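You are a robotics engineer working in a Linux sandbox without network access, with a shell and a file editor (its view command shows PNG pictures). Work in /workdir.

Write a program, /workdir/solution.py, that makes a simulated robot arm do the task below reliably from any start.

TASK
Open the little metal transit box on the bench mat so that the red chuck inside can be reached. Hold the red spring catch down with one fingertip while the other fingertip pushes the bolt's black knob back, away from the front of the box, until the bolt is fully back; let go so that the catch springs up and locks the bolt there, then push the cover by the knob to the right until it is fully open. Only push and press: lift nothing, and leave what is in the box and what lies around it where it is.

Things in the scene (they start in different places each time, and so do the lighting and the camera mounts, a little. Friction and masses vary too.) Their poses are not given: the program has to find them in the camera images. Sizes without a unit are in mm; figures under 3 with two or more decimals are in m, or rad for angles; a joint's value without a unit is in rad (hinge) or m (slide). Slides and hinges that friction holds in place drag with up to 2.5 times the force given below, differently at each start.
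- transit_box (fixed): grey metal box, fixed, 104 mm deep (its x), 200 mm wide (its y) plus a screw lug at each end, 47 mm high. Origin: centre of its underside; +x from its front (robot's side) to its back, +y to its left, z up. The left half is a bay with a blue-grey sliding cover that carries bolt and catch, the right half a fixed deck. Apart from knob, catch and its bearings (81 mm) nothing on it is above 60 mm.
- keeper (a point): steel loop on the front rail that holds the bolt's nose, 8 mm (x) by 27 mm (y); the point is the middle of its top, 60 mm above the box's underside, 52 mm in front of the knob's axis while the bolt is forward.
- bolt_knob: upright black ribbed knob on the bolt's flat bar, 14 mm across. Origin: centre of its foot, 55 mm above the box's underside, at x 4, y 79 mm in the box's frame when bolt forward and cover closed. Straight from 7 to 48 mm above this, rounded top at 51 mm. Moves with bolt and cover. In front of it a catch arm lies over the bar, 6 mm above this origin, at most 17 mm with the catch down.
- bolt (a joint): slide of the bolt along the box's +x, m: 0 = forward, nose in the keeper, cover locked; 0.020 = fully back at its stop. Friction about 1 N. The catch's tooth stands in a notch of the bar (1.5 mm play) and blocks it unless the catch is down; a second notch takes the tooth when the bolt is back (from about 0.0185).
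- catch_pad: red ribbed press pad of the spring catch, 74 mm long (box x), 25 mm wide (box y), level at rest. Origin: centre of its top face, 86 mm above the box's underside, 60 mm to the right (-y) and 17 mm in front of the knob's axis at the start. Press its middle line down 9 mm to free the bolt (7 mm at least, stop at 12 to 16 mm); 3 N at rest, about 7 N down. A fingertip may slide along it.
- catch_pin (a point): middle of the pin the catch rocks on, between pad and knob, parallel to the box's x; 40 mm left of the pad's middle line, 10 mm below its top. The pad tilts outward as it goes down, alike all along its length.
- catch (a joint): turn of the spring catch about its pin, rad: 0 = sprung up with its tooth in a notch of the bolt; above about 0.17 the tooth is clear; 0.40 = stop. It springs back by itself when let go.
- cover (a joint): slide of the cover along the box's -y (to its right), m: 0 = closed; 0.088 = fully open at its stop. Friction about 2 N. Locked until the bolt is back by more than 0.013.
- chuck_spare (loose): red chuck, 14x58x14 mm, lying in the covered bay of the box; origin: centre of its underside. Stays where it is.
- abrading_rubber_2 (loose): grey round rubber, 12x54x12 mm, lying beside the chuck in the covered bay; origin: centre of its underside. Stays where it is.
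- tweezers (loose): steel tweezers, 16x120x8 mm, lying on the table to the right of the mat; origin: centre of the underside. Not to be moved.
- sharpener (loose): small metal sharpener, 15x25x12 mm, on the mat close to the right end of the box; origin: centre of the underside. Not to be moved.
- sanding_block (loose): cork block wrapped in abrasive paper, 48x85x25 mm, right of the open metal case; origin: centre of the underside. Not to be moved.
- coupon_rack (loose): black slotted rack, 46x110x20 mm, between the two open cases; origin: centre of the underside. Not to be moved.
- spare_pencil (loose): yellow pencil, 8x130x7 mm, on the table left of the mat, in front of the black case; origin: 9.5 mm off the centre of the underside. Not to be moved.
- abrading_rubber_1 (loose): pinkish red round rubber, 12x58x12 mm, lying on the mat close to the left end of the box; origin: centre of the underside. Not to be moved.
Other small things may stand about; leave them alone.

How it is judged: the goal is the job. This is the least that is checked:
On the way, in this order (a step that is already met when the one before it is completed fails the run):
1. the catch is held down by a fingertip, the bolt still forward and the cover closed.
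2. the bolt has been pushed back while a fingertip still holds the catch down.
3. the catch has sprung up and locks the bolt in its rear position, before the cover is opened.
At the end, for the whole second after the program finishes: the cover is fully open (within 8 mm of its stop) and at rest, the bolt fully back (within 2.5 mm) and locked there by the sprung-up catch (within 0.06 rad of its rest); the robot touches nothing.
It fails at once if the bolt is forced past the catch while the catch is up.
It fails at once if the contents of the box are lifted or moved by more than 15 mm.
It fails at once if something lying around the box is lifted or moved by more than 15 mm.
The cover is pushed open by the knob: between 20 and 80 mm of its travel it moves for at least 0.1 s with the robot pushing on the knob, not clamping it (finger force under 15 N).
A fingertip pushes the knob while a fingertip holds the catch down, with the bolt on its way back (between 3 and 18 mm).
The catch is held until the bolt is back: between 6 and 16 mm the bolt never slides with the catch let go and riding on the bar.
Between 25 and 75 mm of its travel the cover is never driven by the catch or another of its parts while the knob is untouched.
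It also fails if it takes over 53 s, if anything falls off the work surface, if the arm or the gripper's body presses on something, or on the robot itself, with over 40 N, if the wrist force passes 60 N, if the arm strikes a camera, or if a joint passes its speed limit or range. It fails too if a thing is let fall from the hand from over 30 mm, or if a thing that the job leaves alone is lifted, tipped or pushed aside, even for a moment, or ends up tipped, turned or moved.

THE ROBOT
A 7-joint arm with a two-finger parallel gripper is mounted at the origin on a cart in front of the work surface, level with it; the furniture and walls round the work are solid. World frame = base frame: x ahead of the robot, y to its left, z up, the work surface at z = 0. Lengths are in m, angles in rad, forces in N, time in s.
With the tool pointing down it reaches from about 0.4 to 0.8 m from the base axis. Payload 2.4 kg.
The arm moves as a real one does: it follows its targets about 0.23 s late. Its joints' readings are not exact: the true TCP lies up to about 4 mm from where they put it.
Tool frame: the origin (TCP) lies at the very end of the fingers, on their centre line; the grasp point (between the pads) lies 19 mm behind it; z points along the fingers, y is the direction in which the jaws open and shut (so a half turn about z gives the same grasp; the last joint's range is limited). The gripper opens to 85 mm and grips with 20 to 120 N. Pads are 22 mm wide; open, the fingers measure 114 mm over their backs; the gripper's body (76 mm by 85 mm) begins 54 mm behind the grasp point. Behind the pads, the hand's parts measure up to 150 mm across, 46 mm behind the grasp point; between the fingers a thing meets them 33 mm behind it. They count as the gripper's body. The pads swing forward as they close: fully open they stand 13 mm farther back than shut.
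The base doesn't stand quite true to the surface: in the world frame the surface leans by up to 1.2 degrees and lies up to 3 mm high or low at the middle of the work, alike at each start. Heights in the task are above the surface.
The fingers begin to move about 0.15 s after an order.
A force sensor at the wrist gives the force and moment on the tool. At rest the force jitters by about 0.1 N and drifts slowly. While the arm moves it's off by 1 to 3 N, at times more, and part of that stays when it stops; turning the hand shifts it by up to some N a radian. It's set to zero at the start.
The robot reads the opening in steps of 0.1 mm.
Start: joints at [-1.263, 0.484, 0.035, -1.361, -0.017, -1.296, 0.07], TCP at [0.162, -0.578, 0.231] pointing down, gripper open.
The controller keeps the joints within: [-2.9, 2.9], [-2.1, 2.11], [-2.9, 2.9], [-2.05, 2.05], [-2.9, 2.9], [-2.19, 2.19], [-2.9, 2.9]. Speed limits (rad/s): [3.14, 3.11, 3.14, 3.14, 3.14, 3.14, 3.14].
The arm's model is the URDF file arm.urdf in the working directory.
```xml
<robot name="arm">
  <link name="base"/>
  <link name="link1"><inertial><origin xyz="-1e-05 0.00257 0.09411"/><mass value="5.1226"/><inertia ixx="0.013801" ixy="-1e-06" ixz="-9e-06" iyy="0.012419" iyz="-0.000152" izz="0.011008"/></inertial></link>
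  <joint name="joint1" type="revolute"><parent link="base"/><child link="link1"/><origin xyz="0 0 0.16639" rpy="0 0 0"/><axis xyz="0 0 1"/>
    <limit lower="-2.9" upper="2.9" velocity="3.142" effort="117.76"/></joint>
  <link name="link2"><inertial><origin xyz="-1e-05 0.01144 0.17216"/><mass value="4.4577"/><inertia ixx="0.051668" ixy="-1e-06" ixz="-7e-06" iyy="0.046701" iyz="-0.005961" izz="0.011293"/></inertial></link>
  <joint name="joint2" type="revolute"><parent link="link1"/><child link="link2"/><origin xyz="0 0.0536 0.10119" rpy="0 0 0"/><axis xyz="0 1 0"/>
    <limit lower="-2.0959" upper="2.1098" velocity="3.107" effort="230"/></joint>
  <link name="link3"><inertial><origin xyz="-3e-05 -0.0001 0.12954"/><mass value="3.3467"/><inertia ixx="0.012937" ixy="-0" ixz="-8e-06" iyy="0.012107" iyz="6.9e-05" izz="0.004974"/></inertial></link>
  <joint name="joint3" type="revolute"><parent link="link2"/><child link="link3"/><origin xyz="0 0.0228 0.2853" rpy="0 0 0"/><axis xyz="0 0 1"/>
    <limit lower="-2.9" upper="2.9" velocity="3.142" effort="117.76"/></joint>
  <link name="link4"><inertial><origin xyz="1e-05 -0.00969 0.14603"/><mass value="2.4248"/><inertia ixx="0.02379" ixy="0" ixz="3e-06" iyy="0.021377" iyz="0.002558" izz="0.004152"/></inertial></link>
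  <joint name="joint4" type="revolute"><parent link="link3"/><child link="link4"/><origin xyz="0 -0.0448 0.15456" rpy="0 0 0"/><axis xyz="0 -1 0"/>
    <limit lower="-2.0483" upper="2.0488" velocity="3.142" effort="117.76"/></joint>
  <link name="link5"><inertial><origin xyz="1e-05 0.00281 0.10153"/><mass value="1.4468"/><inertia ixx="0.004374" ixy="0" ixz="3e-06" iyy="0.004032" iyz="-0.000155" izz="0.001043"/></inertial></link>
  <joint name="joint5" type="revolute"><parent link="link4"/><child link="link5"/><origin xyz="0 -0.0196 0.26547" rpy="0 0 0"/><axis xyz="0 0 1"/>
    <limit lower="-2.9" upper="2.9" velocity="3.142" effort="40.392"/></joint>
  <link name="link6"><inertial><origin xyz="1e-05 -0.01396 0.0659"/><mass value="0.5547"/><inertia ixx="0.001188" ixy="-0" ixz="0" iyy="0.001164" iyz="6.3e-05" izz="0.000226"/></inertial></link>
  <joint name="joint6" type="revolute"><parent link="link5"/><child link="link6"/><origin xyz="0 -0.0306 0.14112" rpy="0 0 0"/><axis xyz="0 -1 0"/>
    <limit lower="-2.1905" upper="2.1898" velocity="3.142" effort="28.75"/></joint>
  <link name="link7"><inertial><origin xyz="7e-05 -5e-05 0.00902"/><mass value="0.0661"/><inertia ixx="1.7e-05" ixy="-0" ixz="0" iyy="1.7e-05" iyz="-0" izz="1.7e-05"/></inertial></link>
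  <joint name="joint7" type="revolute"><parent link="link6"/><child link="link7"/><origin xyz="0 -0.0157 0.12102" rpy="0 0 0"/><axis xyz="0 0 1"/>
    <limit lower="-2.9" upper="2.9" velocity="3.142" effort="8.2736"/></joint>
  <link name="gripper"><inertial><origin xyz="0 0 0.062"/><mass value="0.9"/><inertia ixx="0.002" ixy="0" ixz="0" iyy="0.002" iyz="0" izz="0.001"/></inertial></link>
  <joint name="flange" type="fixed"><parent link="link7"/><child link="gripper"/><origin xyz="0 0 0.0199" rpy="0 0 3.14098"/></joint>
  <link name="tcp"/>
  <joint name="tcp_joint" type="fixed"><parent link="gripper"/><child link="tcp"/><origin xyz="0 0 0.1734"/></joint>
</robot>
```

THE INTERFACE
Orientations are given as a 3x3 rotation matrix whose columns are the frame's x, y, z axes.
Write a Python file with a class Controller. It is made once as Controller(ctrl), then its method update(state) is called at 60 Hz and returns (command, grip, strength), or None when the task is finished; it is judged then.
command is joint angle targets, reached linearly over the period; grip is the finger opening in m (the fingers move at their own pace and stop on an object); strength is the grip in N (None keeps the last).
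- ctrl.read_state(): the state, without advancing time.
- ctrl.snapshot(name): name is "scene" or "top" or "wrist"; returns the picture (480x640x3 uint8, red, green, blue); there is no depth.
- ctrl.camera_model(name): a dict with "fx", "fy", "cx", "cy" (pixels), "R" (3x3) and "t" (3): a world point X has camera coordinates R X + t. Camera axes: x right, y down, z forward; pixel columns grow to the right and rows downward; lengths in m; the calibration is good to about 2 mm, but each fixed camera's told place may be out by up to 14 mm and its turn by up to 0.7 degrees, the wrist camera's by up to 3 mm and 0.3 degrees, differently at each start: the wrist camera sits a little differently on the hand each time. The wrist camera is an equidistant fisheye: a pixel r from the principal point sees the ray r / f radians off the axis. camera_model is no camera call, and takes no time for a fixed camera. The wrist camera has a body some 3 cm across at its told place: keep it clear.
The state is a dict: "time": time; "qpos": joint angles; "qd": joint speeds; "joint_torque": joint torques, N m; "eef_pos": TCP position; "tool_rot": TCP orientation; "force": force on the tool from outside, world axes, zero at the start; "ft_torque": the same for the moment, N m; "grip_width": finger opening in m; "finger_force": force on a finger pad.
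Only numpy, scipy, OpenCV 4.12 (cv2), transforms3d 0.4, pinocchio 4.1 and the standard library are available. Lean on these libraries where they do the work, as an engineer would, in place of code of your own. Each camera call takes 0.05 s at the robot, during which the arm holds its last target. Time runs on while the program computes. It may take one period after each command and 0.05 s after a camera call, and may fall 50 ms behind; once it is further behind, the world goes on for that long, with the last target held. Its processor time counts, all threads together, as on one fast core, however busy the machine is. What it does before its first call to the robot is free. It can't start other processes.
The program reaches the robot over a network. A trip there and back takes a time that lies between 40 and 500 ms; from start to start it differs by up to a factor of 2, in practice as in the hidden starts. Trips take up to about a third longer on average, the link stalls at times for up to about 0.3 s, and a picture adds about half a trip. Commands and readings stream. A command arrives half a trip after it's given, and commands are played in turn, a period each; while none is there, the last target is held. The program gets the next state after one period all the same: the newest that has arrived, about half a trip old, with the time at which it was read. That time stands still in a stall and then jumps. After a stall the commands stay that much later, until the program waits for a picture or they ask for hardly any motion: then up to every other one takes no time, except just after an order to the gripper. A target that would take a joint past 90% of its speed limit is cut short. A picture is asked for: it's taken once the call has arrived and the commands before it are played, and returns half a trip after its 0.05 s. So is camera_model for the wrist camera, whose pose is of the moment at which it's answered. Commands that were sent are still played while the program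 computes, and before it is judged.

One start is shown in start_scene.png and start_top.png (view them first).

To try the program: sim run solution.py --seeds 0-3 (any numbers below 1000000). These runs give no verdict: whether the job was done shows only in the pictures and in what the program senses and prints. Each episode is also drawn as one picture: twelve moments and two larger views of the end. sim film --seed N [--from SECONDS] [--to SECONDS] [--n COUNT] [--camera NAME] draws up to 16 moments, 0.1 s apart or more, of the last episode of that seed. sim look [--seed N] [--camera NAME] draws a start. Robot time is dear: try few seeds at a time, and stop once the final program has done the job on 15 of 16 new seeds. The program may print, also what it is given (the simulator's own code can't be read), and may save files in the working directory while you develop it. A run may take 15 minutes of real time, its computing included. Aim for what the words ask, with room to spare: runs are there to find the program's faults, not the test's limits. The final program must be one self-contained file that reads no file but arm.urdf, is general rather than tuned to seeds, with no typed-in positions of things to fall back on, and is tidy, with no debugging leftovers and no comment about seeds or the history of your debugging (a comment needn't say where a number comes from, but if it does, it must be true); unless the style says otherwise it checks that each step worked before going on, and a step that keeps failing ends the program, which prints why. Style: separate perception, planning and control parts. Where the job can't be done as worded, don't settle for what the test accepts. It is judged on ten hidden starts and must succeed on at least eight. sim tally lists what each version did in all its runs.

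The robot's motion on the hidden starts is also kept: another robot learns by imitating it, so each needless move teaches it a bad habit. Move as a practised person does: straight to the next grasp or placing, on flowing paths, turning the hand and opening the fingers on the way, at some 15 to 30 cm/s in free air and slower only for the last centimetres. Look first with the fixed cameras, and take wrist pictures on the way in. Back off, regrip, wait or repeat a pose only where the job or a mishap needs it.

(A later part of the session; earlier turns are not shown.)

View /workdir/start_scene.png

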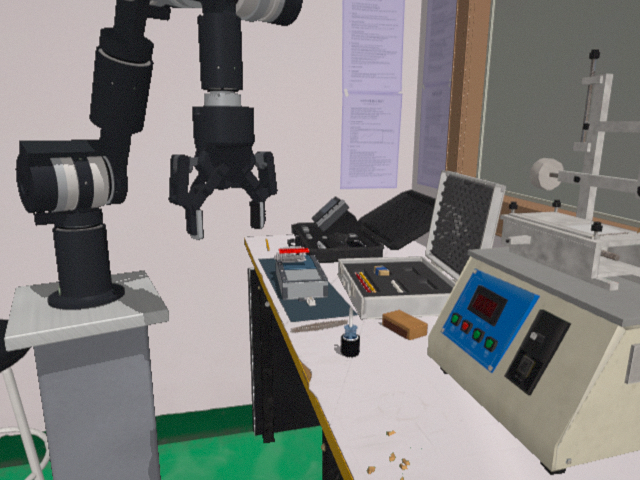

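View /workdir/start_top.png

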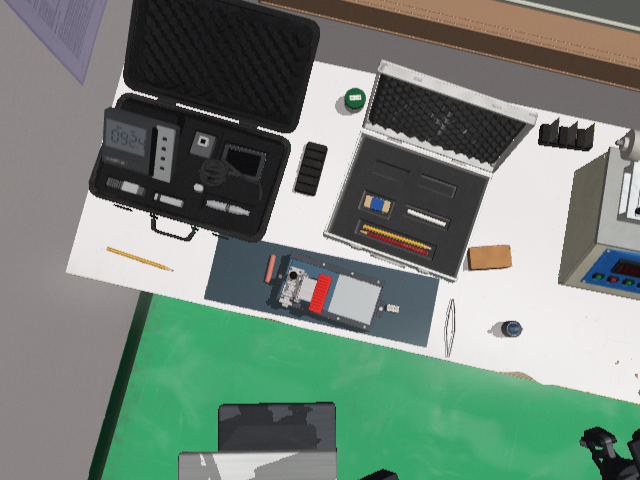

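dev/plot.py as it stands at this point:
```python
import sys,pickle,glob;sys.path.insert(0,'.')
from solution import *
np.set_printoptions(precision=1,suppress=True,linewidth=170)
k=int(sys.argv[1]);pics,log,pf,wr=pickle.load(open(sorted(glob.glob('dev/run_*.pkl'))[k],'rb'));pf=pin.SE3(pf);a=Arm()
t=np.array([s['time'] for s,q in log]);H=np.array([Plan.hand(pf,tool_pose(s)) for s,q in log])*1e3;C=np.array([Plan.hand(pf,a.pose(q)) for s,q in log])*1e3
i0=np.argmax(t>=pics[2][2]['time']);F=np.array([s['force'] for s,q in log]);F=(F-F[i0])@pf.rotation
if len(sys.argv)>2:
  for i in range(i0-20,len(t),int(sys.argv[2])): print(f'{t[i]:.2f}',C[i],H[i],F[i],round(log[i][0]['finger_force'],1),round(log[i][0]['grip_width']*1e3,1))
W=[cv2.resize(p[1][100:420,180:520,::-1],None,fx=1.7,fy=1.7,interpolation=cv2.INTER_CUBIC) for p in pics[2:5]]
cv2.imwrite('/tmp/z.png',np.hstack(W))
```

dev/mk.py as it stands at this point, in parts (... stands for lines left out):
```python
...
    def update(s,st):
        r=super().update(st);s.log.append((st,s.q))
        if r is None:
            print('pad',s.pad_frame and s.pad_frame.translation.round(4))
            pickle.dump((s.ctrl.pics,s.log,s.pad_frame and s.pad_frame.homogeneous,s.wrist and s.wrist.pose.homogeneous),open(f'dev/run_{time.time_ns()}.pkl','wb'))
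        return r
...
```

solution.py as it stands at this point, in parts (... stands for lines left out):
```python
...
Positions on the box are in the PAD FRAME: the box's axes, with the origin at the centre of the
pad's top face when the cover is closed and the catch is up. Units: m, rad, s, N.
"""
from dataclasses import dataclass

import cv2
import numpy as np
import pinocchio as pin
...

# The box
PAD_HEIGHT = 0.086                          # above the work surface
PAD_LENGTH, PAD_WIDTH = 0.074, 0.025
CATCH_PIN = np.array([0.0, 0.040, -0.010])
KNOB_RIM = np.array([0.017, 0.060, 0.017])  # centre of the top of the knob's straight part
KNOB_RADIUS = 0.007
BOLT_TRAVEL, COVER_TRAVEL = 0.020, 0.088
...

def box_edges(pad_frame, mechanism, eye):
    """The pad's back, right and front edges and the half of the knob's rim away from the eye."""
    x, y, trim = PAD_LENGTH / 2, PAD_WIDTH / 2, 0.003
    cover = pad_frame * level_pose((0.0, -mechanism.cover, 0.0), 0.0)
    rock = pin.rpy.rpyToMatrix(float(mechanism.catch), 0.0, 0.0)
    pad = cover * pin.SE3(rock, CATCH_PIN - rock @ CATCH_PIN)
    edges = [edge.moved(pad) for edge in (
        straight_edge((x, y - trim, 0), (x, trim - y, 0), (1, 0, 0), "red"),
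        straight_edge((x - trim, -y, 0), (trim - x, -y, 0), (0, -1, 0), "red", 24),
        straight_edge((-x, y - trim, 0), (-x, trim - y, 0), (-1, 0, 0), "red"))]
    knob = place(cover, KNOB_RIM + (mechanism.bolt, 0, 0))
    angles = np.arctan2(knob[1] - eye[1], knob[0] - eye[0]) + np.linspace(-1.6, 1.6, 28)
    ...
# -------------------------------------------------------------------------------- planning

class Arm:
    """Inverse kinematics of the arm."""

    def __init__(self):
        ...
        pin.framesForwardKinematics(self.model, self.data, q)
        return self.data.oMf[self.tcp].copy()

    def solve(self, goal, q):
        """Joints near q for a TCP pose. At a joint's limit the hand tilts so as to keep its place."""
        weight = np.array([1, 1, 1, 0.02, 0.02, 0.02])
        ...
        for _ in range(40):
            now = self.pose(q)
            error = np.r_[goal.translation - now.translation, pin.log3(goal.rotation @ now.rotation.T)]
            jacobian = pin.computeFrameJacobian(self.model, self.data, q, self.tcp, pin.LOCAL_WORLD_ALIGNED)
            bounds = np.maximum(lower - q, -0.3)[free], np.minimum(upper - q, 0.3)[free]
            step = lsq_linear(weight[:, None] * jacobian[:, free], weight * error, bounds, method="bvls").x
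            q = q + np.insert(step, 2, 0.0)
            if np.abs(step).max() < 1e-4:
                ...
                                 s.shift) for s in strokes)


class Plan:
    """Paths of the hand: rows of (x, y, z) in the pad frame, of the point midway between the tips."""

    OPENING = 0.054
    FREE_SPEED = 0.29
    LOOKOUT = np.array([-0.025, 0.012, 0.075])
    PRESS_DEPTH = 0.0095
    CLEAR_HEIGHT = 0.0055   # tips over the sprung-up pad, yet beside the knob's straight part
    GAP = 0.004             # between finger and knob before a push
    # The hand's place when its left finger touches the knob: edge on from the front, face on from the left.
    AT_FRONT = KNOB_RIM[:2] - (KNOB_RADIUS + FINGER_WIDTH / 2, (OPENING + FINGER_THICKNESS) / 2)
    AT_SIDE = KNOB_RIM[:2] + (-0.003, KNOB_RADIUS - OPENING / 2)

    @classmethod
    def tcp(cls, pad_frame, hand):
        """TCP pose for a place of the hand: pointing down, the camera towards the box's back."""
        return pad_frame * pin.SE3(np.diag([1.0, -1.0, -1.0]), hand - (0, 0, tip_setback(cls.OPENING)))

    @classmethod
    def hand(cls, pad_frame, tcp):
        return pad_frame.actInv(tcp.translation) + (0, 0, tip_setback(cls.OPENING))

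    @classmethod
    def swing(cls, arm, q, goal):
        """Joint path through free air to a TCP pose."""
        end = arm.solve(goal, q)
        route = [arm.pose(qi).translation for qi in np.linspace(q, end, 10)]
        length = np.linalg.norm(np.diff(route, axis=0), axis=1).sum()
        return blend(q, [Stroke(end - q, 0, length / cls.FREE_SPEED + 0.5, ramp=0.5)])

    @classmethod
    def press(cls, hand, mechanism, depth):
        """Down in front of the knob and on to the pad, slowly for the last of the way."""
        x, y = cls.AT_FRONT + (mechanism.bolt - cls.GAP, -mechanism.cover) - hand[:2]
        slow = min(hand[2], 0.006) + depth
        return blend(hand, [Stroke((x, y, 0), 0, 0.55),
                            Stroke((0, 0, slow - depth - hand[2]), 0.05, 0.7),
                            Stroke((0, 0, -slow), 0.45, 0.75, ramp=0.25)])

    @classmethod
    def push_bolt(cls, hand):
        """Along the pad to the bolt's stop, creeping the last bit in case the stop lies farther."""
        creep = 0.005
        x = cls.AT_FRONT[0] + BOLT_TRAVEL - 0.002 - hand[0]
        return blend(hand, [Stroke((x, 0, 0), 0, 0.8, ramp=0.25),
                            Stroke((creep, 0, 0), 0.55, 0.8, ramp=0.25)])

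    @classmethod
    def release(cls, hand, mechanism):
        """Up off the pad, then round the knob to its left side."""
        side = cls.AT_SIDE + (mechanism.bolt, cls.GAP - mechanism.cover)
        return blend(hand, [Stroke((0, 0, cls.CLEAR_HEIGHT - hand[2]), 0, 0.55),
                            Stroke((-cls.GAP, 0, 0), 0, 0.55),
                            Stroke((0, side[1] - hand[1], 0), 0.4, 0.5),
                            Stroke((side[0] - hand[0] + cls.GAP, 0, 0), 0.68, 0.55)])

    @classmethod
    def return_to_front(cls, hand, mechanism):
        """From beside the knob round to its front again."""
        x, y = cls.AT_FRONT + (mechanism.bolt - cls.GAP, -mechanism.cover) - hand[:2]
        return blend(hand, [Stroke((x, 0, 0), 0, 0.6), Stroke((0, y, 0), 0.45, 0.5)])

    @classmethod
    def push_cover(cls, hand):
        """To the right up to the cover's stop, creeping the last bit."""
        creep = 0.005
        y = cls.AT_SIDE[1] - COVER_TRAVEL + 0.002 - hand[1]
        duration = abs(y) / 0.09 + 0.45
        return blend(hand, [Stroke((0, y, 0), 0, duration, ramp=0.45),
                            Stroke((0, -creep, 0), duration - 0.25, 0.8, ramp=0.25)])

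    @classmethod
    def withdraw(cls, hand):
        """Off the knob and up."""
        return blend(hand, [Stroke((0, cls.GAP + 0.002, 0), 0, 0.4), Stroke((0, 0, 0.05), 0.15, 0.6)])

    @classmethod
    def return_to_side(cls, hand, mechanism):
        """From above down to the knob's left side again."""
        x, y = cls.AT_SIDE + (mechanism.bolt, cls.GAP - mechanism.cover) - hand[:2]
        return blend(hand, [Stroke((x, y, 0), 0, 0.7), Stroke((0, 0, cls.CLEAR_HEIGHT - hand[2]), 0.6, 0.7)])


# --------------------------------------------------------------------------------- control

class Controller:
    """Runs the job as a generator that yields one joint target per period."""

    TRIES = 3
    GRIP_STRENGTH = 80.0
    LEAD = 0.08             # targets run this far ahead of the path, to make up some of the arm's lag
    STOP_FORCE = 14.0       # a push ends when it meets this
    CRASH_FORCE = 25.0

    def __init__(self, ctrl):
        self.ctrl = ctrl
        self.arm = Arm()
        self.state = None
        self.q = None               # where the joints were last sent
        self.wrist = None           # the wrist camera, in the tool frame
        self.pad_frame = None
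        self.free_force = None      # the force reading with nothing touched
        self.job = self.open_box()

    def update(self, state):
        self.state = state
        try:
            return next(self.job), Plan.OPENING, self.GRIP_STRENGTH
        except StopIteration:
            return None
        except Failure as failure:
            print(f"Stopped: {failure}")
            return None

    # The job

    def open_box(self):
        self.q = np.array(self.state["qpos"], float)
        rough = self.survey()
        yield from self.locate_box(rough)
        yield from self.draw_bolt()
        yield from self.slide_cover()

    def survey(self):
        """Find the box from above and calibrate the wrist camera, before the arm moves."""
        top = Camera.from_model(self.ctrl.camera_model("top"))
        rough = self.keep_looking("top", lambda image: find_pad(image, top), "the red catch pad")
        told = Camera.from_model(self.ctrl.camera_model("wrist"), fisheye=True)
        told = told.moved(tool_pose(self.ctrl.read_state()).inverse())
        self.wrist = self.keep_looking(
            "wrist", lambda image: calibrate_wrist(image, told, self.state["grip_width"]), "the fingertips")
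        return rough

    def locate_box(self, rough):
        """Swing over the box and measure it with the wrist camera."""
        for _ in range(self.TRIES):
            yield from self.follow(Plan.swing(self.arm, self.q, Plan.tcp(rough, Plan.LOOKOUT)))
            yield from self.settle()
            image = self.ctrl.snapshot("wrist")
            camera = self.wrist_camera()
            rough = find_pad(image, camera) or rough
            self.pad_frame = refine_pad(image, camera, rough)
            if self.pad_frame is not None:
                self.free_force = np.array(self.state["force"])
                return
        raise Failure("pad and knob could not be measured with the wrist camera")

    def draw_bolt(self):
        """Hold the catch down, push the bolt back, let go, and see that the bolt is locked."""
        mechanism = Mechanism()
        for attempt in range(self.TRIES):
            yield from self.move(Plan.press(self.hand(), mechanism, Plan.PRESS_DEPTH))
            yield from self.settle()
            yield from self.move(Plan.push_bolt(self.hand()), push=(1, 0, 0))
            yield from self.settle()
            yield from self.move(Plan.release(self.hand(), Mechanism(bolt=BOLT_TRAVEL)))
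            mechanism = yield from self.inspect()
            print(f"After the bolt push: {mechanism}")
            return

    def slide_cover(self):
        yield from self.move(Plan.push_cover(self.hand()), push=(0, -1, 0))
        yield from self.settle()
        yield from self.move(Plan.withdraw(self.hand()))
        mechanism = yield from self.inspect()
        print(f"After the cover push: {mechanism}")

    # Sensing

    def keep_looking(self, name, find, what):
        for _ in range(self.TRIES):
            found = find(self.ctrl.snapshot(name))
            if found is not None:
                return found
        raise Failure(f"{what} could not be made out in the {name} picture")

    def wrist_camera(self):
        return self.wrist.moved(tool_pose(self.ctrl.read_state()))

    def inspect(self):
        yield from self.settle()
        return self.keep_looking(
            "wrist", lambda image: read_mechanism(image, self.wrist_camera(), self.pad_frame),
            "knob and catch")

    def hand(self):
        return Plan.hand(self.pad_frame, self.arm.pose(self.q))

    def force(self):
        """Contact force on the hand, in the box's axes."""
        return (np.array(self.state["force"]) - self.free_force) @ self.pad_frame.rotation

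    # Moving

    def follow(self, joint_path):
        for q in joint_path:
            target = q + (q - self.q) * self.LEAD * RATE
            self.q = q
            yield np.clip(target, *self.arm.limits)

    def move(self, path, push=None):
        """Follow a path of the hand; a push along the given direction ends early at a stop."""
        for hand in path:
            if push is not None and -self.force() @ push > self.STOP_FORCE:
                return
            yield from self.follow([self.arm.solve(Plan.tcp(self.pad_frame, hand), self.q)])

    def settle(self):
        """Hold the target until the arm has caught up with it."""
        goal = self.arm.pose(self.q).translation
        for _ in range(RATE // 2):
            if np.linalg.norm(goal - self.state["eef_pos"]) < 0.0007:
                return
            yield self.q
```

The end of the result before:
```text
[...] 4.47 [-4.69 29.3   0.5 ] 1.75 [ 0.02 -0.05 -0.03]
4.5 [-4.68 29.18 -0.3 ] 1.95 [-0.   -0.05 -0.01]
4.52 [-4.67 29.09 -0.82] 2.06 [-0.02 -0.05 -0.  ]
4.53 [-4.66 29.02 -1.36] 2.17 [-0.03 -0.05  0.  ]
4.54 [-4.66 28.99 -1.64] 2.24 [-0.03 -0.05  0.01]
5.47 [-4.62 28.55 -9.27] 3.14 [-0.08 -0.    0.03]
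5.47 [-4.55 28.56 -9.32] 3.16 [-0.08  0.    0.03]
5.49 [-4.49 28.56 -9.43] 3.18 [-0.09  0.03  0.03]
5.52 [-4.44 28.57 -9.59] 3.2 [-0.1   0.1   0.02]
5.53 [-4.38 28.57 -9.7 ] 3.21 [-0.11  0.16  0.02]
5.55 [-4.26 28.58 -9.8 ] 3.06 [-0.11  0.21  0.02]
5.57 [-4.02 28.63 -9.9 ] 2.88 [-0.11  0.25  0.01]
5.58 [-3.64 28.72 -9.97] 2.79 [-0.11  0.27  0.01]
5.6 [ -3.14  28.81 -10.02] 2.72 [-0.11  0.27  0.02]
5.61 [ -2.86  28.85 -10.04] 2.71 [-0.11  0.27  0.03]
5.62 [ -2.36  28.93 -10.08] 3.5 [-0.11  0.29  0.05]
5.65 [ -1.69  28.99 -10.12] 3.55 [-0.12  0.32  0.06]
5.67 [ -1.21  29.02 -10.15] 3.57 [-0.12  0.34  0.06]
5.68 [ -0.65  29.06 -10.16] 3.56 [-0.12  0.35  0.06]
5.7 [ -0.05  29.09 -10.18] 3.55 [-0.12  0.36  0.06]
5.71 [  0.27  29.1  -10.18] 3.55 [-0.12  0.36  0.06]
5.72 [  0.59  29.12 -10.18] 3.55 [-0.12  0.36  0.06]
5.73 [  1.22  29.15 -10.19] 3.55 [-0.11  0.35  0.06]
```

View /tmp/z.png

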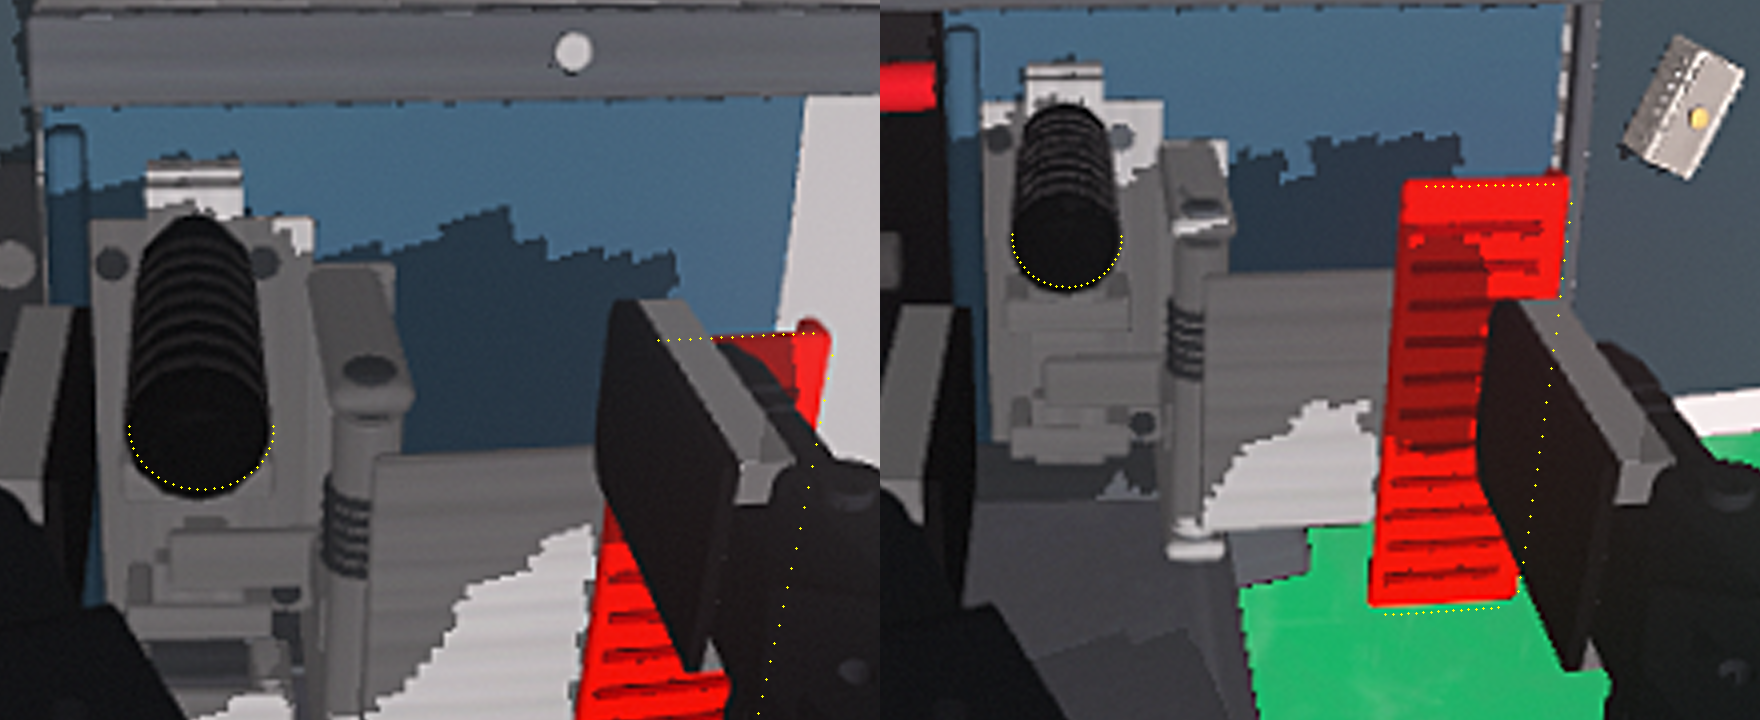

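```bash
cd /workdir; python - <<'E'
s=open('solution.py').read()
s=s.replace("PAD_LENGTH, PAD_WIDTH = 0.074, 0.025\n","PAD_LENGTH, PAD_WIDTH = 0.074, 0.025\nRIB_HEIGHT = 0.001                          # the pad's outline lies this far below its top\n")
s=s.replace('''    x, y, trim = PAD_LENGTH / 2, PAD_WIDTH / 2, 0.003''','''    x, y, z, trim = PAD_LENGTH / 2, PAD_WIDTH / 2, -RIB_HEIGHT, 0.003''')
s=s.replace("(x, y - trim, 0), (x, trim - y, 0)","(x, y - trim, z), (x, trim - y, z)").replace("(x - trim, -y, 0), (trim - x, -y, 0)","(x - trim, -y, z), (trim - x, -y, z)").replace("(-x, y - trim, 0), (-x, trim - y, 0)","(-x, y - trim, z), (-x, trim - y, z)")
a=s.index('class Plan:')
s=s[:a]+'''class Plan:
    """Paths of the hand: rows of (x, y, z) in the pad frame, of the point midway between the tips."""

    OPENING = 0.054         # one fingertip on the pad's middle line, the other in line with the knob
    FREE_SPEED, COVER_SPEED, CREEP_SPEED = 0.29, 0.10, 0.010
    LOOKOUT = np.array([-0.025, 0.012, 0.075])
    CLEAR_HEIGHT = 0.0055   # tips above the sprung-up pad, yet beside the knob's straight part
    GAP = 0.0055            # between finger and knob when they are not to touch
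    OVERRUN = 0.010         # how far past a stop the target may creep, as the arm gives under load
    # Where the left finger touches the knob: with its edge from the front, with its face from the left.
    AT_FRONT = KNOB_RIM[:2] - (KNOB_RADIUS + FINGER_WIDTH / 2, (OPENING + FINGER_THICKNESS) / 2)
    AT_SIDE = KNOB_RIM[:2] + (-0.003, KNOB_RADIUS - OPENING / 2)

    @classmethod
    def tcp(cls, pad_frame, hand):
        """TCP pose for a place of the hand: pointing down, the camera towards the box's back."""
        return pad_frame * pin.SE3(np.diag([1.0, -1.0, -1.0]), hand - (0, 0, tip_setback(cls.OPENING)))

    @classmethod
    def hand(cls, pad_frame, tcp):
        return pad_frame.actInv(tcp.translation) + (0, 0, tip_setback(cls.OPENING))

    @classmethod
    def swing(cls, arm, q, goal):
        """Joint path through free air to a TCP pose."""
        end = arm.solve(goal, q)
        route = [arm.pose(qi).translation for qi in np.linspace(q, end, 10)]
        length = np.linalg.norm(np.diff(route, axis=0), axis=1).sum()
        return blend(q, [Stroke(end - q, 0, length / cls.FREE_SPEED + 0.5, ramp=0.5)])

    @classmethod
    def press(cls, hand, mechanism, depth):
        """Down in front of the knob and on to the pad, slowly for the last of the way."""
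        x, y = cls.AT_FRONT + (mechanism.bolt - cls.GAP, -mechanism.cover) - hand[:2]
        slow_from = min(hand[2], 0.006)
        return blend(hand, [Stroke((x, y, 0), 0, 0.55),
                            Stroke((0, 0, slow_from - hand[2]), 0.05, 0.7),
                            Stroke((0, 0, -depth - slow_from), 0.45, 0.7, ramp=0.25)])

    @classmethod
    def deepen(cls, hand, depth):
        return blend(hand, [Stroke((0, 0, -depth - hand[2]), 0, 0.3)])

    @classmethod
    def creep(cls, direction, start):
        """The slow end of a push, which lasts until the stop is felt."""
        return Stroke(cls.OVERRUN * np.array(direction), start, cls.OVERRUN / cls.CREEP_SPEED + 0.25, ramp=0.25)

    @classmethod
    def push_bolt(cls, hand, depth):
        """Along the pressed pad to the bolt's stop."""
        return blend(hand, [Stroke((0, 0, -depth - hand[2]), 0, 0.25),
                            Stroke((cls.AT_FRONT[0] + BOLT_TRAVEL - hand[0], 0, 0), 0, 0.85, ramp=0.25),
                            cls.creep((1, 0, 0), start=0.6)])

    @classmethod
    def release(cls, hand, touching, mechanism):
        """Off the knob, up off the pad, and left: from there the camera sees both."""
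        y = cls.AT_SIDE[1] + cls.GAP - mechanism.cover
        return blend(hand, [Stroke((touching[0] - cls.GAP - hand[0], 0, 0), 0, 0.45),
                            Stroke((0, 0, cls.CLEAR_HEIGHT - hand[2]), 0.05, 0.5),
                            Stroke((0, y - hand[1], 0), 0.38, 0.45)])

    @classmethod
    def push_cover(cls, hand, mechanism):
        """In beside the knob, then to the right up to the cover's stop."""
        x, y = cls.AT_SIDE + (mechanism.bolt, -COVER_TRAVEL) - hand[:2]
        duration = abs(y) / cls.COVER_SPEED + 0.45
        return blend(hand, [Stroke((x, 0, 0), 0, 0.5),
                            Stroke((0, y, 0), 0.3, duration, ramp=0.45),
                            cls.creep((0, -1, 0), start=duration + 0.05)])

    @classmethod
    def withdraw(cls, hand, touching):
        """Off the knob, up and towards the robot: from there the camera sees the whole cover."""
        x, _, z = cls.LOOKOUT - hand
        return blend(hand, [Stroke((0, touching[1] + cls.GAP + 0.003 - hand[1], 0), 0, 0.35),
                            Stroke((0, 0, z), 0.18, 0.7),
                            Stroke((x, 0, 0), 0.28, 0.6)])

    @classmethod
    def return_to_side(cls, hand, mechanism):
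        """From above down to the knob's left side again."""
        x, y = cls.AT_SIDE + (mechanism.bolt, cls.GAP - mechanism.cover) - hand[:2]
        return blend(hand, [Stroke((x, y, 0), 0, 0.7),
                            Stroke((0, 0, cls.CLEAR_HEIGHT - hand[2]), 0.35, 0.8)])


# --------------------------------------------------------------------------------- control

class Controller:
    """Runs the job as a generator that yields one joint target per period."""

    TRIES = 3
    GRIP_STRENGTH = 80.0
    LEAD = 0.08             # targets run this far ahead of the path, to make up some of the arm's lag
    PRESS_DEPTH, FREEING_DEPTH = 0.009, 0.007
    TOUCH_LOAD = 1.0        # finger loads: first touch,
    BOLT_STOP_LOAD = 5.0    # the bolt's stop (on top of the catch's spring),
    COVER_STOP_LOAD = 9.0   # and the cover's stop
    CRASH_FORCE = 35.0      # at the wrist

    def __init__(self, ctrl):
        self.ctrl = ctrl
        self.arm = Arm()
        self.state = None
        self.q = None               # where the joints were last sent
        self.wrist = None           # the wrist camera, in the tool frame
        self.pad_frame = None
        self.pad_top = None         # height in the pad frame at which a fingertip first felt the pad
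        self.job = self.open_box()

    def update(self, state):
        self.state = state
        try:
            return next(self.job), Plan.OPENING, self.GRIP_STRENGTH
        except StopIteration:
            return None
        except Failure as failure:
            print(f"Stopped: {failure}.")
            return None

    # The job

    def open_box(self):
        self.q = np.array(self.state["qpos"], float)
        rough = self.survey()
        yield from self.locate_box(rough)
        mechanism = yield from self.draw_bolt()
        yield from self.slide_cover(mechanism)
        print("The box is open.")

    def survey(self):
        """Find the box from above and calibrate the wrist camera, before the arm moves."""
        top = Camera.from_model(self.ctrl.camera_model("top"))
        rough = self.keep_looking("top", lambda image: find_pad(image, top))
        if rough is None:
            raise Failure("the red catch pad is not to be seen from above")
        told = Camera.from_model(self.ctrl.camera_model("wrist"), fisheye=True)
        told = told.moved(tool_pose(self.ctrl.read_state()).inverse())
        self.wrist = self.keep_looking(
            "wrist", lambda image: calibrate_wrist(image, told, self.state["grip_width"]))
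        if self.wrist is None:
            print("The fingertips could not be made out; going by the wrist camera's told place.")
            self.wrist = told
        return rough

    def locate_box(self, rough):
        """Swing over the box and measure it with the wrist camera."""
        for _ in range(self.TRIES):
            for q in Plan.swing(self.arm, self.q, Plan.tcp(rough, Plan.LOOKOUT)):
                yield self.target(q)
            yield from self.settle()
            image = self.ctrl.snapshot("wrist")
            camera = self.wrist_camera()
            rough = find_pad(image, camera) or rough
            self.pad_frame = refine_pad(image, camera, rough)
            if self.pad_frame is not None:
                return
        raise Failure("pad and knob could not be measured with the wrist camera")

    def draw_bolt(self):
        """Hold the catch down, push the bolt back, let go, and see that the bolt is locked."""
        mechanism = Mechanism()
        for attempt in range(self.TRIES):
            depth = yield from self.press_catch(mechanism, self.PRESS_DEPTH + 0.001 * attempt)
            limit = self.finger_load() + self.BOLT_STOP_LOAD + 2.0 * attempt
            yield from self.move(Plan.push_bolt(self.sent(), depth), until=lambda: self.finger_load() > limit)
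            yield from self.move(Plan.release(self.sent(), self.reached(), mechanism))
            mechanism = yield from self.inspect()
            print(f"After pushing the bolt: {mechanism}.")
            if mechanism.bolt > BOLT_TRAVEL - 0.003 and mechanism.catch < 0.09:
                return mechanism
        raise Failure("the bolt would not go back and lock")

    def press_catch(self, mechanism, depth):
        """Press the pad `depth` below where it is first felt; returns that depth in the pad frame."""
        def held():
            return (self.pad_top is not None and self.finger_load() > 3 * self.TOUCH_LOAD
                    and self.pad_top - self.reached()[2] > self.FREEING_DEPTH)

        path = Plan.press(self.sent(), mechanism, depth - (self.pad_top or 0.0))
        for _ in range(self.TRIES):
            for target in chain(self.move(path), self.wait(held, 0.8)):
                if self.pad_top is None and self.finger_load() > self.TOUCH_LOAD:
                    self.pad_top = self.reached()[2]
                yield target
            if self.pad_top is not None and self.pad_top > Plan.CLEAR_HEIGHT:
                yield from self.move(Plan.withdraw(self.sent(), self.reached()))
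                raise Failure("a finger met something above the catch pad")
            if held():
                return max(depth - self.pad_top, self.FREEING_DEPTH - self.pad_top)
            path = Plan.deepen(self.sent(), 0.002 - self.sent()[2])
        yield from self.move(Plan.withdraw(self.sent(), self.reached()))
        raise Failure("the catch could not be pressed down")

    def slide_cover(self, mechanism):
        """Push the cover open by the knob, let go, and see that it is open."""
        for attempt in range(self.TRIES):
            if attempt:
                yield from self.move(Plan.return_to_side(self.sent(), mechanism))
            limit = self.COVER_STOP_LOAD + 2.0 * attempt
            yield from self.move(Plan.push_cover(self.sent(), mechanism), until=lambda: self.finger_load() > limit)
            yield from self.move(Plan.withdraw(self.sent(), self.reached()))
            mechanism = yield from self.inspect()
            print(f"After pushing the cover: {mechanism}.")
            if mechanism.cover > COVER_TRAVEL - 0.004:
                return
        raise Failure("the cover would not open fully")

    # Sensing

    def keep_looking(self, name, find):
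        for _ in range(self.TRIES):
            found = find(self.ctrl.snapshot(name))
            if found is not None:
                return found
        return None

    def wrist_camera(self):
        return self.wrist.moved(tool_pose(self.ctrl.read_state()))

    def inspect(self):
        yield from self.settle()
        mechanism = self.keep_looking(
            "wrist", lambda image: read_mechanism(image, self.wrist_camera(), self.pad_frame))
        if mechanism is None:
            raise Failure("knob and catch could not be made out in the wrist picture")
        return mechanism

    def sent(self):
        return Plan.hand(self.pad_frame, self.arm.pose(self.q))

    def reached(self):
        return Plan.hand(self.pad_frame, tool_pose(self.state))

    def finger_load(self):
        """Load on both fingertips together; the reading is their mean."""
        return 2 * self.state["finger_force"]

    # Moving

    def target(self, q):
        ahead = q + (q - self.q) * self.LEAD * RATE
        self.q = q
        return np.clip(ahead, *self.arm.limits)

    def move(self, path, until=lambda: False):
        """Follow a path of the hand to its end, or until a condition is met."""
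        for hand in path:
            if np.linalg.norm(self.state["force"]) > self.CRASH_FORCE:
                self.q = np.array(self.state["qpos"], float)
                yield self.q
                raise Failure("the hand ran into something")
            if until():
                return
            yield self.target(self.arm.solve(Plan.tcp(self.pad_frame, hand), self.q))

    def wait(self, condition, timeout):
        for _ in range(round(timeout * RATE)):
            if condition():
                return
            yield self.q

    def settle(self):
        """Hold the target until the arm has arrived and is still enough for a picture."""
        def still():
            return (np.linalg.norm(goal - self.state["eef_pos"]) < 0.0025
                    and self.arm.speed(self.state["qpos"], self.state["qd"]) < 0.006)

        goal = self.arm.pose(self.q).translation
        yield from self.wait(still, 1.2)
'''
s=s.replace("from dataclasses import dataclass\n","from dataclasses import dataclass\nfrom itertools import chain\n")
s=s.replace('''    def solve(self, goal, q):''','''    def jacobian(self, q):
        return pin.computeFrameJacobian(self.model, self.data, np.asarray(q), self.tcp, pin.LOCAL_WORLD_ALIGNED)

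    def speed(self, q, qd):
        return np.linalg.norm(self.jacobian(q)[:3] @ qd)

    def solve(self, goal, q):''').replace('''            jacobian = pin.computeFrameJacobian(self.model, self.data, q, self.tcp, pin.LOCAL_WORLD_ALIGNED)
''','').replace("weight[:, None] * jacobian[:, free]","weight[:, None] * self.jacobian(q)[:, free]").replace('"""Inverse kinematics of the arm."""','"""Kinematics of the arm."""')
s=s.replace("return max(depth - self.pad_top, self.FREEING_DEPTH - self.pad_top)","return depth - self.pad_top")
open('solution.py','w').write(s)
E
sed -i "s/print('pad',/print('top',s.pad_top,'pad',/" dev/mk.py
python dev/mk.py; sim run dev/w.py --seeds 2-5; python dev/plot.py -1 5
```

View /tmp/z.png

```text
seed 2: ran (12.29 s, 0.06 s of it while the program computed)
  peaks (forces smoothed over 0.04 s; joint_speed as a share of its limit): {'wrist_N': 24.34, 'joint_speed': 0.17}
  printed:
        fit [-3.17 -0.61  0.11 -2.35] [1. 1. 1. 1. 1. 1.]
        fit [ -0.03   0.09   0.99 -13.69] [1.   1.   1.   0.93]
        fit [19.14 -5.2  -0.87] [0.88 0.5  0.94 0.93]
        fit [19.15 -4.87 -0.87] [0.94 0.5  0.94 0.96]
    After pushing the bolt: bolt 19.1 mm, catch -0.00 rad, cover -0.9 mm.
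        fit [19.54 94.63 89.23] [0.   1.   1.   0.29]
        fit [19.45 96.69 89.29] [0.   1.   1.   0.32]
        fit [ 19.84 110.66  89.45] [0.   0.96 1.   0.29]
        fit [ 19.81 111.23  89.46] [0.   0.96 1.   0.29]
        fit [ 19.89 108.1   89.4 ] [0.   1.   0.94 0.29]
        fit [ 19.88 108.71  89.41] [0.   1.   0.94 0.25]
    Stopped: knob and catch could not be made out in the wrist picture.
    top -4.8231922353272894e-05 pad [ 0.4829 -0.0764  0.087 ]
seed 3: ran (11.84 s, 0.05 s of it while the program computed)
  peaks (forces smoothed over 0.04 s; joint_speed as a share of its limit): {'wrist_N': 21.64, 'joint_speed': 0.18}
  printed:
        fit [-0.7  -0.96 -1.2  -2.78] [1. 1. 0. 1. 1. 1.]
        fit [ 0.04 -0.04  0.92 -5.53] [1.   1.   1.   0.89]
        fit [19.35 -4.41 -0.6 ] [1.   0.46 1.   1.  ]
        fit [19.35  9.54 -0.58] [1.   0.5  0.81 1.  ]
    After pushing the bolt: bolt 19.3 mm, catch -0.00 rad, cover -0.6 mm.
        fit [19.8  59.04 88.4 ] [0.  1.  1.  0.5]
        fit [19.79 59.17 88.4 ] [0.   1.   1.   0.54]
    After pushing the cover: bolt 19.8 mm, catch 0.06 rad, cover 88.4 mm.
    The box is open.
    top 2.788879055219684e-05 pad [ 0.4728 -0.0518  0.0869]
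seed 4: ran (12.0 s, 0.05 s of it while the program computed)
  peaks (forces smoothed over 0.04 s; joint_speed as a share of its limit): {'wrist_N': 22.73, 'joint_speed': 0.18}
  printed:
        fit [-0.3  -1.03  2.33 -7.09] [1.   1.   0.19 1.   1.   1.  ]
        fit [ 0.04  0.02  0.85 -3.36] [1.   1.   1.   0.96]
        fit [19.55 -7.17 -0.53] [1.   0.46 0.88 0.96]
        fit [19.55 -2.18 -0.51] [1.   0.5  0.94 0.96]
    After pushing the bolt: bolt 19.5 mm, catch -0.00 rad, cover -0.5 mm.
        fit [20.26 47.33 88.36] [0.81 1.   1.   1.  ]
        fit [20.26 47.12 88.35] [0.88 1.   1.   1.  ]
    After pushing the cover: bolt 20.3 mm, catch 0.05 rad, cover 88.4 mm.
    The box is open.
    top 0.0006337943326898271 pad [ 0.4968 -0.0545  0.0869]
seed 5: ran (12.05 s)
  peaks (forces smoothed over 0.04 s; joint_speed as a share of its limit): {'wrist_N': 19.96, 'joint_speed': 0.19}
  printed:
        fit [ 1.12 -0.33  1.23  2.77] [1. 1. 0. 1. 1. 1.]
        fit [ 0.11  0.04  0.26 -6.82] [1.   1.   1.   0.96]
        fit [19.78  1.02 -0.54] [1.   0.46 0.94 0.79]
        fit [19.78  1.13 -0.53] [1.   0.46 0.94 0.79]
    After pushing the bolt: bolt 19.8 mm, catch 0.00 rad, cover -0.5 mm.
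        fit [20.34 40.9  88.25] [1.   1.   1.   0.93]
        fit [20.34 41.03 88.26] [1.   1.   1.   0.93]
    After pushing the cover: bolt 20.3 mm, catch 0.04 rad, cover 88.3 mm.
    The box is open.
    top 0.0005460457260881013 pad [ 0.4574 -0.1159  0.0863]
seed 2 drawn, picture: /workdir/pics/film_12_2.png
seed 3 drawn, picture: /workdir/pics/film_12_3.png
seed 4 drawn, picture: /workdir/pics/film_12_4.png
seed 5 drawn, picture: /workdir/pics/film_12_5.png
4 run
3.05 [-19.2  16.5  74.1] [-10.   -0.6  76.5] [ 0.  -0.9 -0. ] 0.0 53.9
3.14 [-19.4  16.8  74. ] [-15.2   9.1  75.2] [-0.5 -0.3  0.1] 0.0 53.9
3.22 [-19.4  16.8  74. ] [-17.3  13.2  74.6] [-0.3 -0.6 -0.4] 0.0 53.9
3.30 [-19.4  16.8  74. ] [-18.3  15.1  74.3] [-0.1 -0.4 -0.1] 0.0 53.9
3.52 [-19.4  16.8  74. ] [-19.  16.  74.] [0. 0. 0.] 0.0 53.9
3.60 [-18.7  17.5  73.6] [-19.1  16.1  74. ] [-0.2 -0.4  0.1] 0.0 53.9
3.67 [-16.3  19.8  70. ] [-19.2  16.3  74. ] [-0.2 -0.8  0.2] 0.0 53.9
3.77 [-12.6  23.4  60.7] [-19.1  17.   73.7] [-1.2 -0.3  0.2] 0.0 53.9
3.84 [-9.  26.8 46.4] [-17.6  18.7  71.4] [-1.3 -0.6  1.4] 0.0 53.9
3.93 [-7.  28.8 30.5] [-13.5  22.6  63.6] [0.2 0.6 1.2] 0.0 53.9
4.01 [-6.5 29.2 16.7] [-10.   25.8  52.9] [ 0.4  1.5 -0.5] 0.0 53.9
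4.10 [-6.5 29.2  7.2] [-6.9 28.5 37.2] [ 0.3 -0.4 -0.3] 0.0 53.9
4.17 [-6.5 29.2  2. ] [-6.5 29.3 24.5] [-2.7 -0.6 -0.3] 0.0 53.9
4.26 [-6.5 29.2 -0.9] [-6.6 29.5 13.4] [ 0.9  0.4 -0.5] 0.0 53.9
4.35 [-6.5 29.2 -3.7] [-6.7 29.4  5.7] [-0.8 -0.2 -0.9] 0.0 53.9
4.42 [-6.5 29.2 -6.4] [-6.4 29.4  2.1] [-0.8 -0.3 -0.3] 0.0 53.9
4.52 [-6.5 29.2 -8.4] [-6.2 29.2 -1.2] [-1.7 -2.2  4.3] 1.9 53.9
4.59 [-6.5 29.2 -9. ] [-6.2 28.9 -3.6] [-0.9 -4.4  4.6] 2.5 53.9
4.67 [-6.5 29.2 -9. ] [-6.2 28.7 -6.1] [-0.2 -6.3  5. ] 2.8 54.1
4.73 [-6.4 29.2 -9. ] [-6.2 28.6 -7.2] [ 0.5 -6.5  4.9] 2.9 54.1
4.73 [-5.3 29.2 -9. ] [-6.2 28.6 -7.2] [ 0.5 -6.5  4.9] 2.9 54.1
4.92 [-2.6 29.2 -9. ] [-6.2 28.6 -8.2] [-0.4 -6.   4.4] 2.9 54.1
5.02 [ 0.9 29.2 -9. ] [-6.2 28.6 -8.3] [-0.5 -5.8  4.3] 2.9 54.1
5.09 [ 4.5 29.2 -9. ] [-6.2 28.5 -8.5] [ 0.6 -5.8  4.3] 2.9 54.1
5.17 [ 8.  29.2 -9. ] [-6.  28.5 -9.1] [-3.5 -5.7  4.3] 2.9 54.1
5.26 [11.6 29.2 -9. ] [-5.  28.5 -9.7] [-5.7 -2.1  4.8] 2.5 53.9
5.35 [15.1 29.2 -9. ] [-1.7 28.9 -9.8] [-7.3 -2.2  5. ] 3.2 53.9
5.42 [18.  29.2 -9. ] [ 1.2 28.9 -9.8] [-7.7 -2.4  5.8] 3.2 53.9
5.51 [19.7 29.2 -9. ] [ 4.6 29.  -9.8] [-8.2 -3.2  5.6] 3.2 53.9
5.59 [20.6 29.2 -9. ] [ 8.1 29.1 -9.8] [-8.1 -2.2  5.9] 3.2 53.9
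5.67 [21.4 29.2 -9. ] [11.5 29.2 -9.8] [-6.6 -2.7  5.4] 3.2 53.9
5.77 [22.2 29.2 -9. ] [14.5 29.2 -9.9] [-6.6 -2.9  6.4] 3.2 53.9
5.85 [23.1 29.2 -9. ] [16.1 29.3 -9.9] [-7.  -2.8  6.1] 3.2 53.9
5.93 [23.9 29.2 -9. ] [16.4 29.2 -9.9] [-11.4  -1.3   8.9] 5.3 53.9
6.01 [23.4 29.2 -9. ] [16.5 29.2 -9.9] [-13.8  -0.9  10.6] 6.2 53.9
6.10 [20.6 29.2 -8. ] [ 16.6  29.2 -10. ] [-16.5  -0.7  12.8] 7.6 53.9
6.17 [16.  29.2 -4.6] [ 16.7  29.2 -10. ] [-18.7  -0.5  14.7] 8.7 53.9
6.26 [12.2 29.2  0.1] [ 16.7  29.2 -10. ] [-19.1  -0.9  15.6] 9.1 54.1
6.35 [11.  29.3  3.9] [16.6 29.2 -9.8] [-15.4   0.2  10.5] 7.7 53.9
6.42 [10.9 31.   5.4] [16.3 29.1 -9. ] [-4.1 -0.6 -0.9] 4.3 53.9
6.52 [10.9 35.8  5.5] [16.1 29.4 -4.7] [ 3.4 -1.8  2.9] 1.7 53.9
6.60 [10.9 41.6  5.5] [15.  29.7  0.5] [ 1.6 -0.3  0.9] 0.5 53.9
6.67 [10.9 44.9  5.5] [12.5 29.6  3.2] [-0.8 -0.8 -0.6] 0.0 53.9
6.76 [10.9 45.5  5.5] [11.1 31.6  4.1] [ 0.5 -0.1 -0.2] 0.0 53.9
6.84 [10.9 45.5  5.5] [10.2 35.8  4.7] [0.2 0.  0.2] 0.0 53.9
6.93 [10.9 45.5  5.5] [10.7 41.1  5.5] [-0.2  0.2  0.5] 0.0 53.9
7.02 [10.9 45.5  5.5] [10.8 43.7  5.6] [-0.1 -0.   0. ] 0.0 53.9
7.10 [10.9 45.5  5.5] [10.7 44.6  5.4] [-0.5 -0.3 -0. ] 0.0 53.9
7.29 [12.  45.5  5.5] [10.8 45.1  5.5] [-0.6 -0.5  0. ] 0.0 53.9
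7.38 [16.4 45.5  5.5] [10.9 45.2  5.5] [-0.7 -0.4 -0.1] 0.0 53.9
7.47 [23.5 45.5  5.5] [11.8 45.5  5.6] [-0.7 -0.5 -0.1] 0.0 53.9
7.55 [29.8 45.4  5.5] [15.2 46.2  5.7] [-0.4 -0.2  0.1] 0.0 53.9
7.62 [32.8 44.6  5.5] [20.5 46.5  5.8] [-0.1 -0.5  0.2] 0.0 53.9
7.71 [33.1 41.8  5.5] [26.7 46.4  5.5] [-0.1 -0.5 -0.7] 0.0 53.9
7.79 [33.1 36.7  5.5] [30.5 45.4  5.1] [-0.7  0.2 -0.3] 0.0 53.9
7.88 [33.1 29.5  5.5] [31.8 43.   5. ] [-0.8 -0.6 -0.1] 0.0 53.9
7.96 [33.1 21.3  5.5] [32.6 39.6  5. ] [-4.4  4.7  0.8] 2.5 53.9
8.05 [33.1 13.   5.5] [32.7 34.2  5. ] [-1.8  6.  -0.2] 2.7 53.9
8.12 [33.1  4.7  5.5] [32.8 27.7  5. ] [-0.9  5.8 -0.8] 2.7 53.9
8.21 [33.1 -3.7  5.5] [32.9 19.8  4.9] [-1.4  4.9 -2.9] 2.7 53.9
8.29 [ 33.1 -12.    5.5] [33.  11.6  4.9] [-1.3  5.3 -3.5] 2.7 53.9
8.38 [ 33.1 -20.3   5.5] [33.2  2.4  4.8] [ 0.3  5.5 -4.2] 2.7 53.9
8.45 [ 33.1 -28.7   5.5] [33.3 -4.2  4.8] [ 1.9  4.7 -5.3] 2.7 53.9
8.55 [ 33.1 -36.4   5.5] [ 33.4 -14.2   4.7] [ 1.5  6.1 -6.3] 2.7 53.9
8.63 [ 33.1 -42.5   5.5] [ 33.4 -22.6   4.7] [ 1.6  5.  -6.7] 2.7 53.9
8.72 [ 33.1 -46.3   5.5] [ 33.3 -30.4   4.6] [ 1.4  5.1 -7.3] 2.7 53.9
8.79 [ 33.1 -48.2   5.5] [ 33.3 -36.4   4.6] [ 1.1  4.7 -5.1] 2.6 53.9
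8.88 [ 33.1 -49.2   5.5] [ 33.3 -41.7   4.7] [ 0.8  4.7 -5.7] 2.5 53.9
8.97 [ 33.1 -50.1   5.5] [ 33.3 -44.7   4.8] [ 0.8  4.6 -5.9] 2.5 53.9
9.04 [ 33.1 -50.9   5.5] [ 33.2 -46.4   5. ] [ 0.9  4.6 -5.4] 2.4 53.9
9.12 [ 33.1 -51.7   5.5] [ 33.2 -47.6   5.2] [ 1.1  4.6 -5.6] 2.4 53.9
9.22 [ 33.1 -52.4   5.5] [ 33.2 -48.1   5.2] [ 0.8  9.  -6.5] 4.6 53.9
9.30 [ 33.1 -50.7   5.5] [ 33.2 -48.2   5.2] [ 0.8 11.5 -6.2] 5.9 53.9
9.38 [ 33.1 -45.4   5.5] [ 33.2 -48.3   5.2] [ 0.6 12.3 -6.4] 6.2 53.9
9.47 [ 33.1 -40.6   6.3] [ 33.1 -48.    5.2] [ 1.1  6.5 -7.4] 3.3 53.9
9.54 [ 32.6 -39.6  11.3] [ 32.8 -47.2   5.4] [-0.1 -0.9 -0.7] 0.0 53.9
9.62 [ 27.5 -39.6  22.2] [ 32.2 -45.1   5.8] [-0.5 -0.6 -0.9] 0.0 53.9
9.62 [ 15.9 -39.6  37.6] [ 32.2 -45.1   5.8] [-0.5 -0.6 -0.9] 0.0 53.9
9.78 [  0.2 -39.6  53.7] [ 30.2 -41.7  15.6] [-0.8 -1.2 -0.5] 0.0 53.9
9.88 [-14.1 -39.6  66.3] [ 28.4 -40.8  24. ] [ 0.   0.1 -0.8] 0.0 53.9
9.97 [-22.6 -39.6  73.2] [ 19.8 -40.5  34.7] [ 0.5 -1.3  0.8] 0.0 53.9
10.04 [-25.  -39.6  75. ] [  8.7 -40.3  46.4] [-0.6  0.4  0.8] 0.0 53.9
10.13 [-25.  -39.6  75. ] [ -5.3 -40.1  60.7] [-0.3 -1.2  0.5] 0.0 53.9
10.21 [-25.  -39.6  75. ] [-14.  -39.9  69.3] [-1.2 -0.7  0.5] 0.0 53.9
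10.30 [-25.  -39.6  75. ] [-19.8 -39.7  74.2] [-0.1 -0.4 -0.3] 0.0 53.9
10.38 [-25.  -39.6  75. ] [-21.9 -39.7  74.8] [-0.8 -0.6  0.1] 0.0 53.9
10.46 [-25.  -39.6  75. ] [-23.4 -39.8  74.3] [-0.4 -0.3 -0.1] 0.0 53.9
10.54 [-25.  -39.6  75. ] [-24.2 -39.9  74.1] [-0.4 -0.2 -0.5] 0.0 53.9
```

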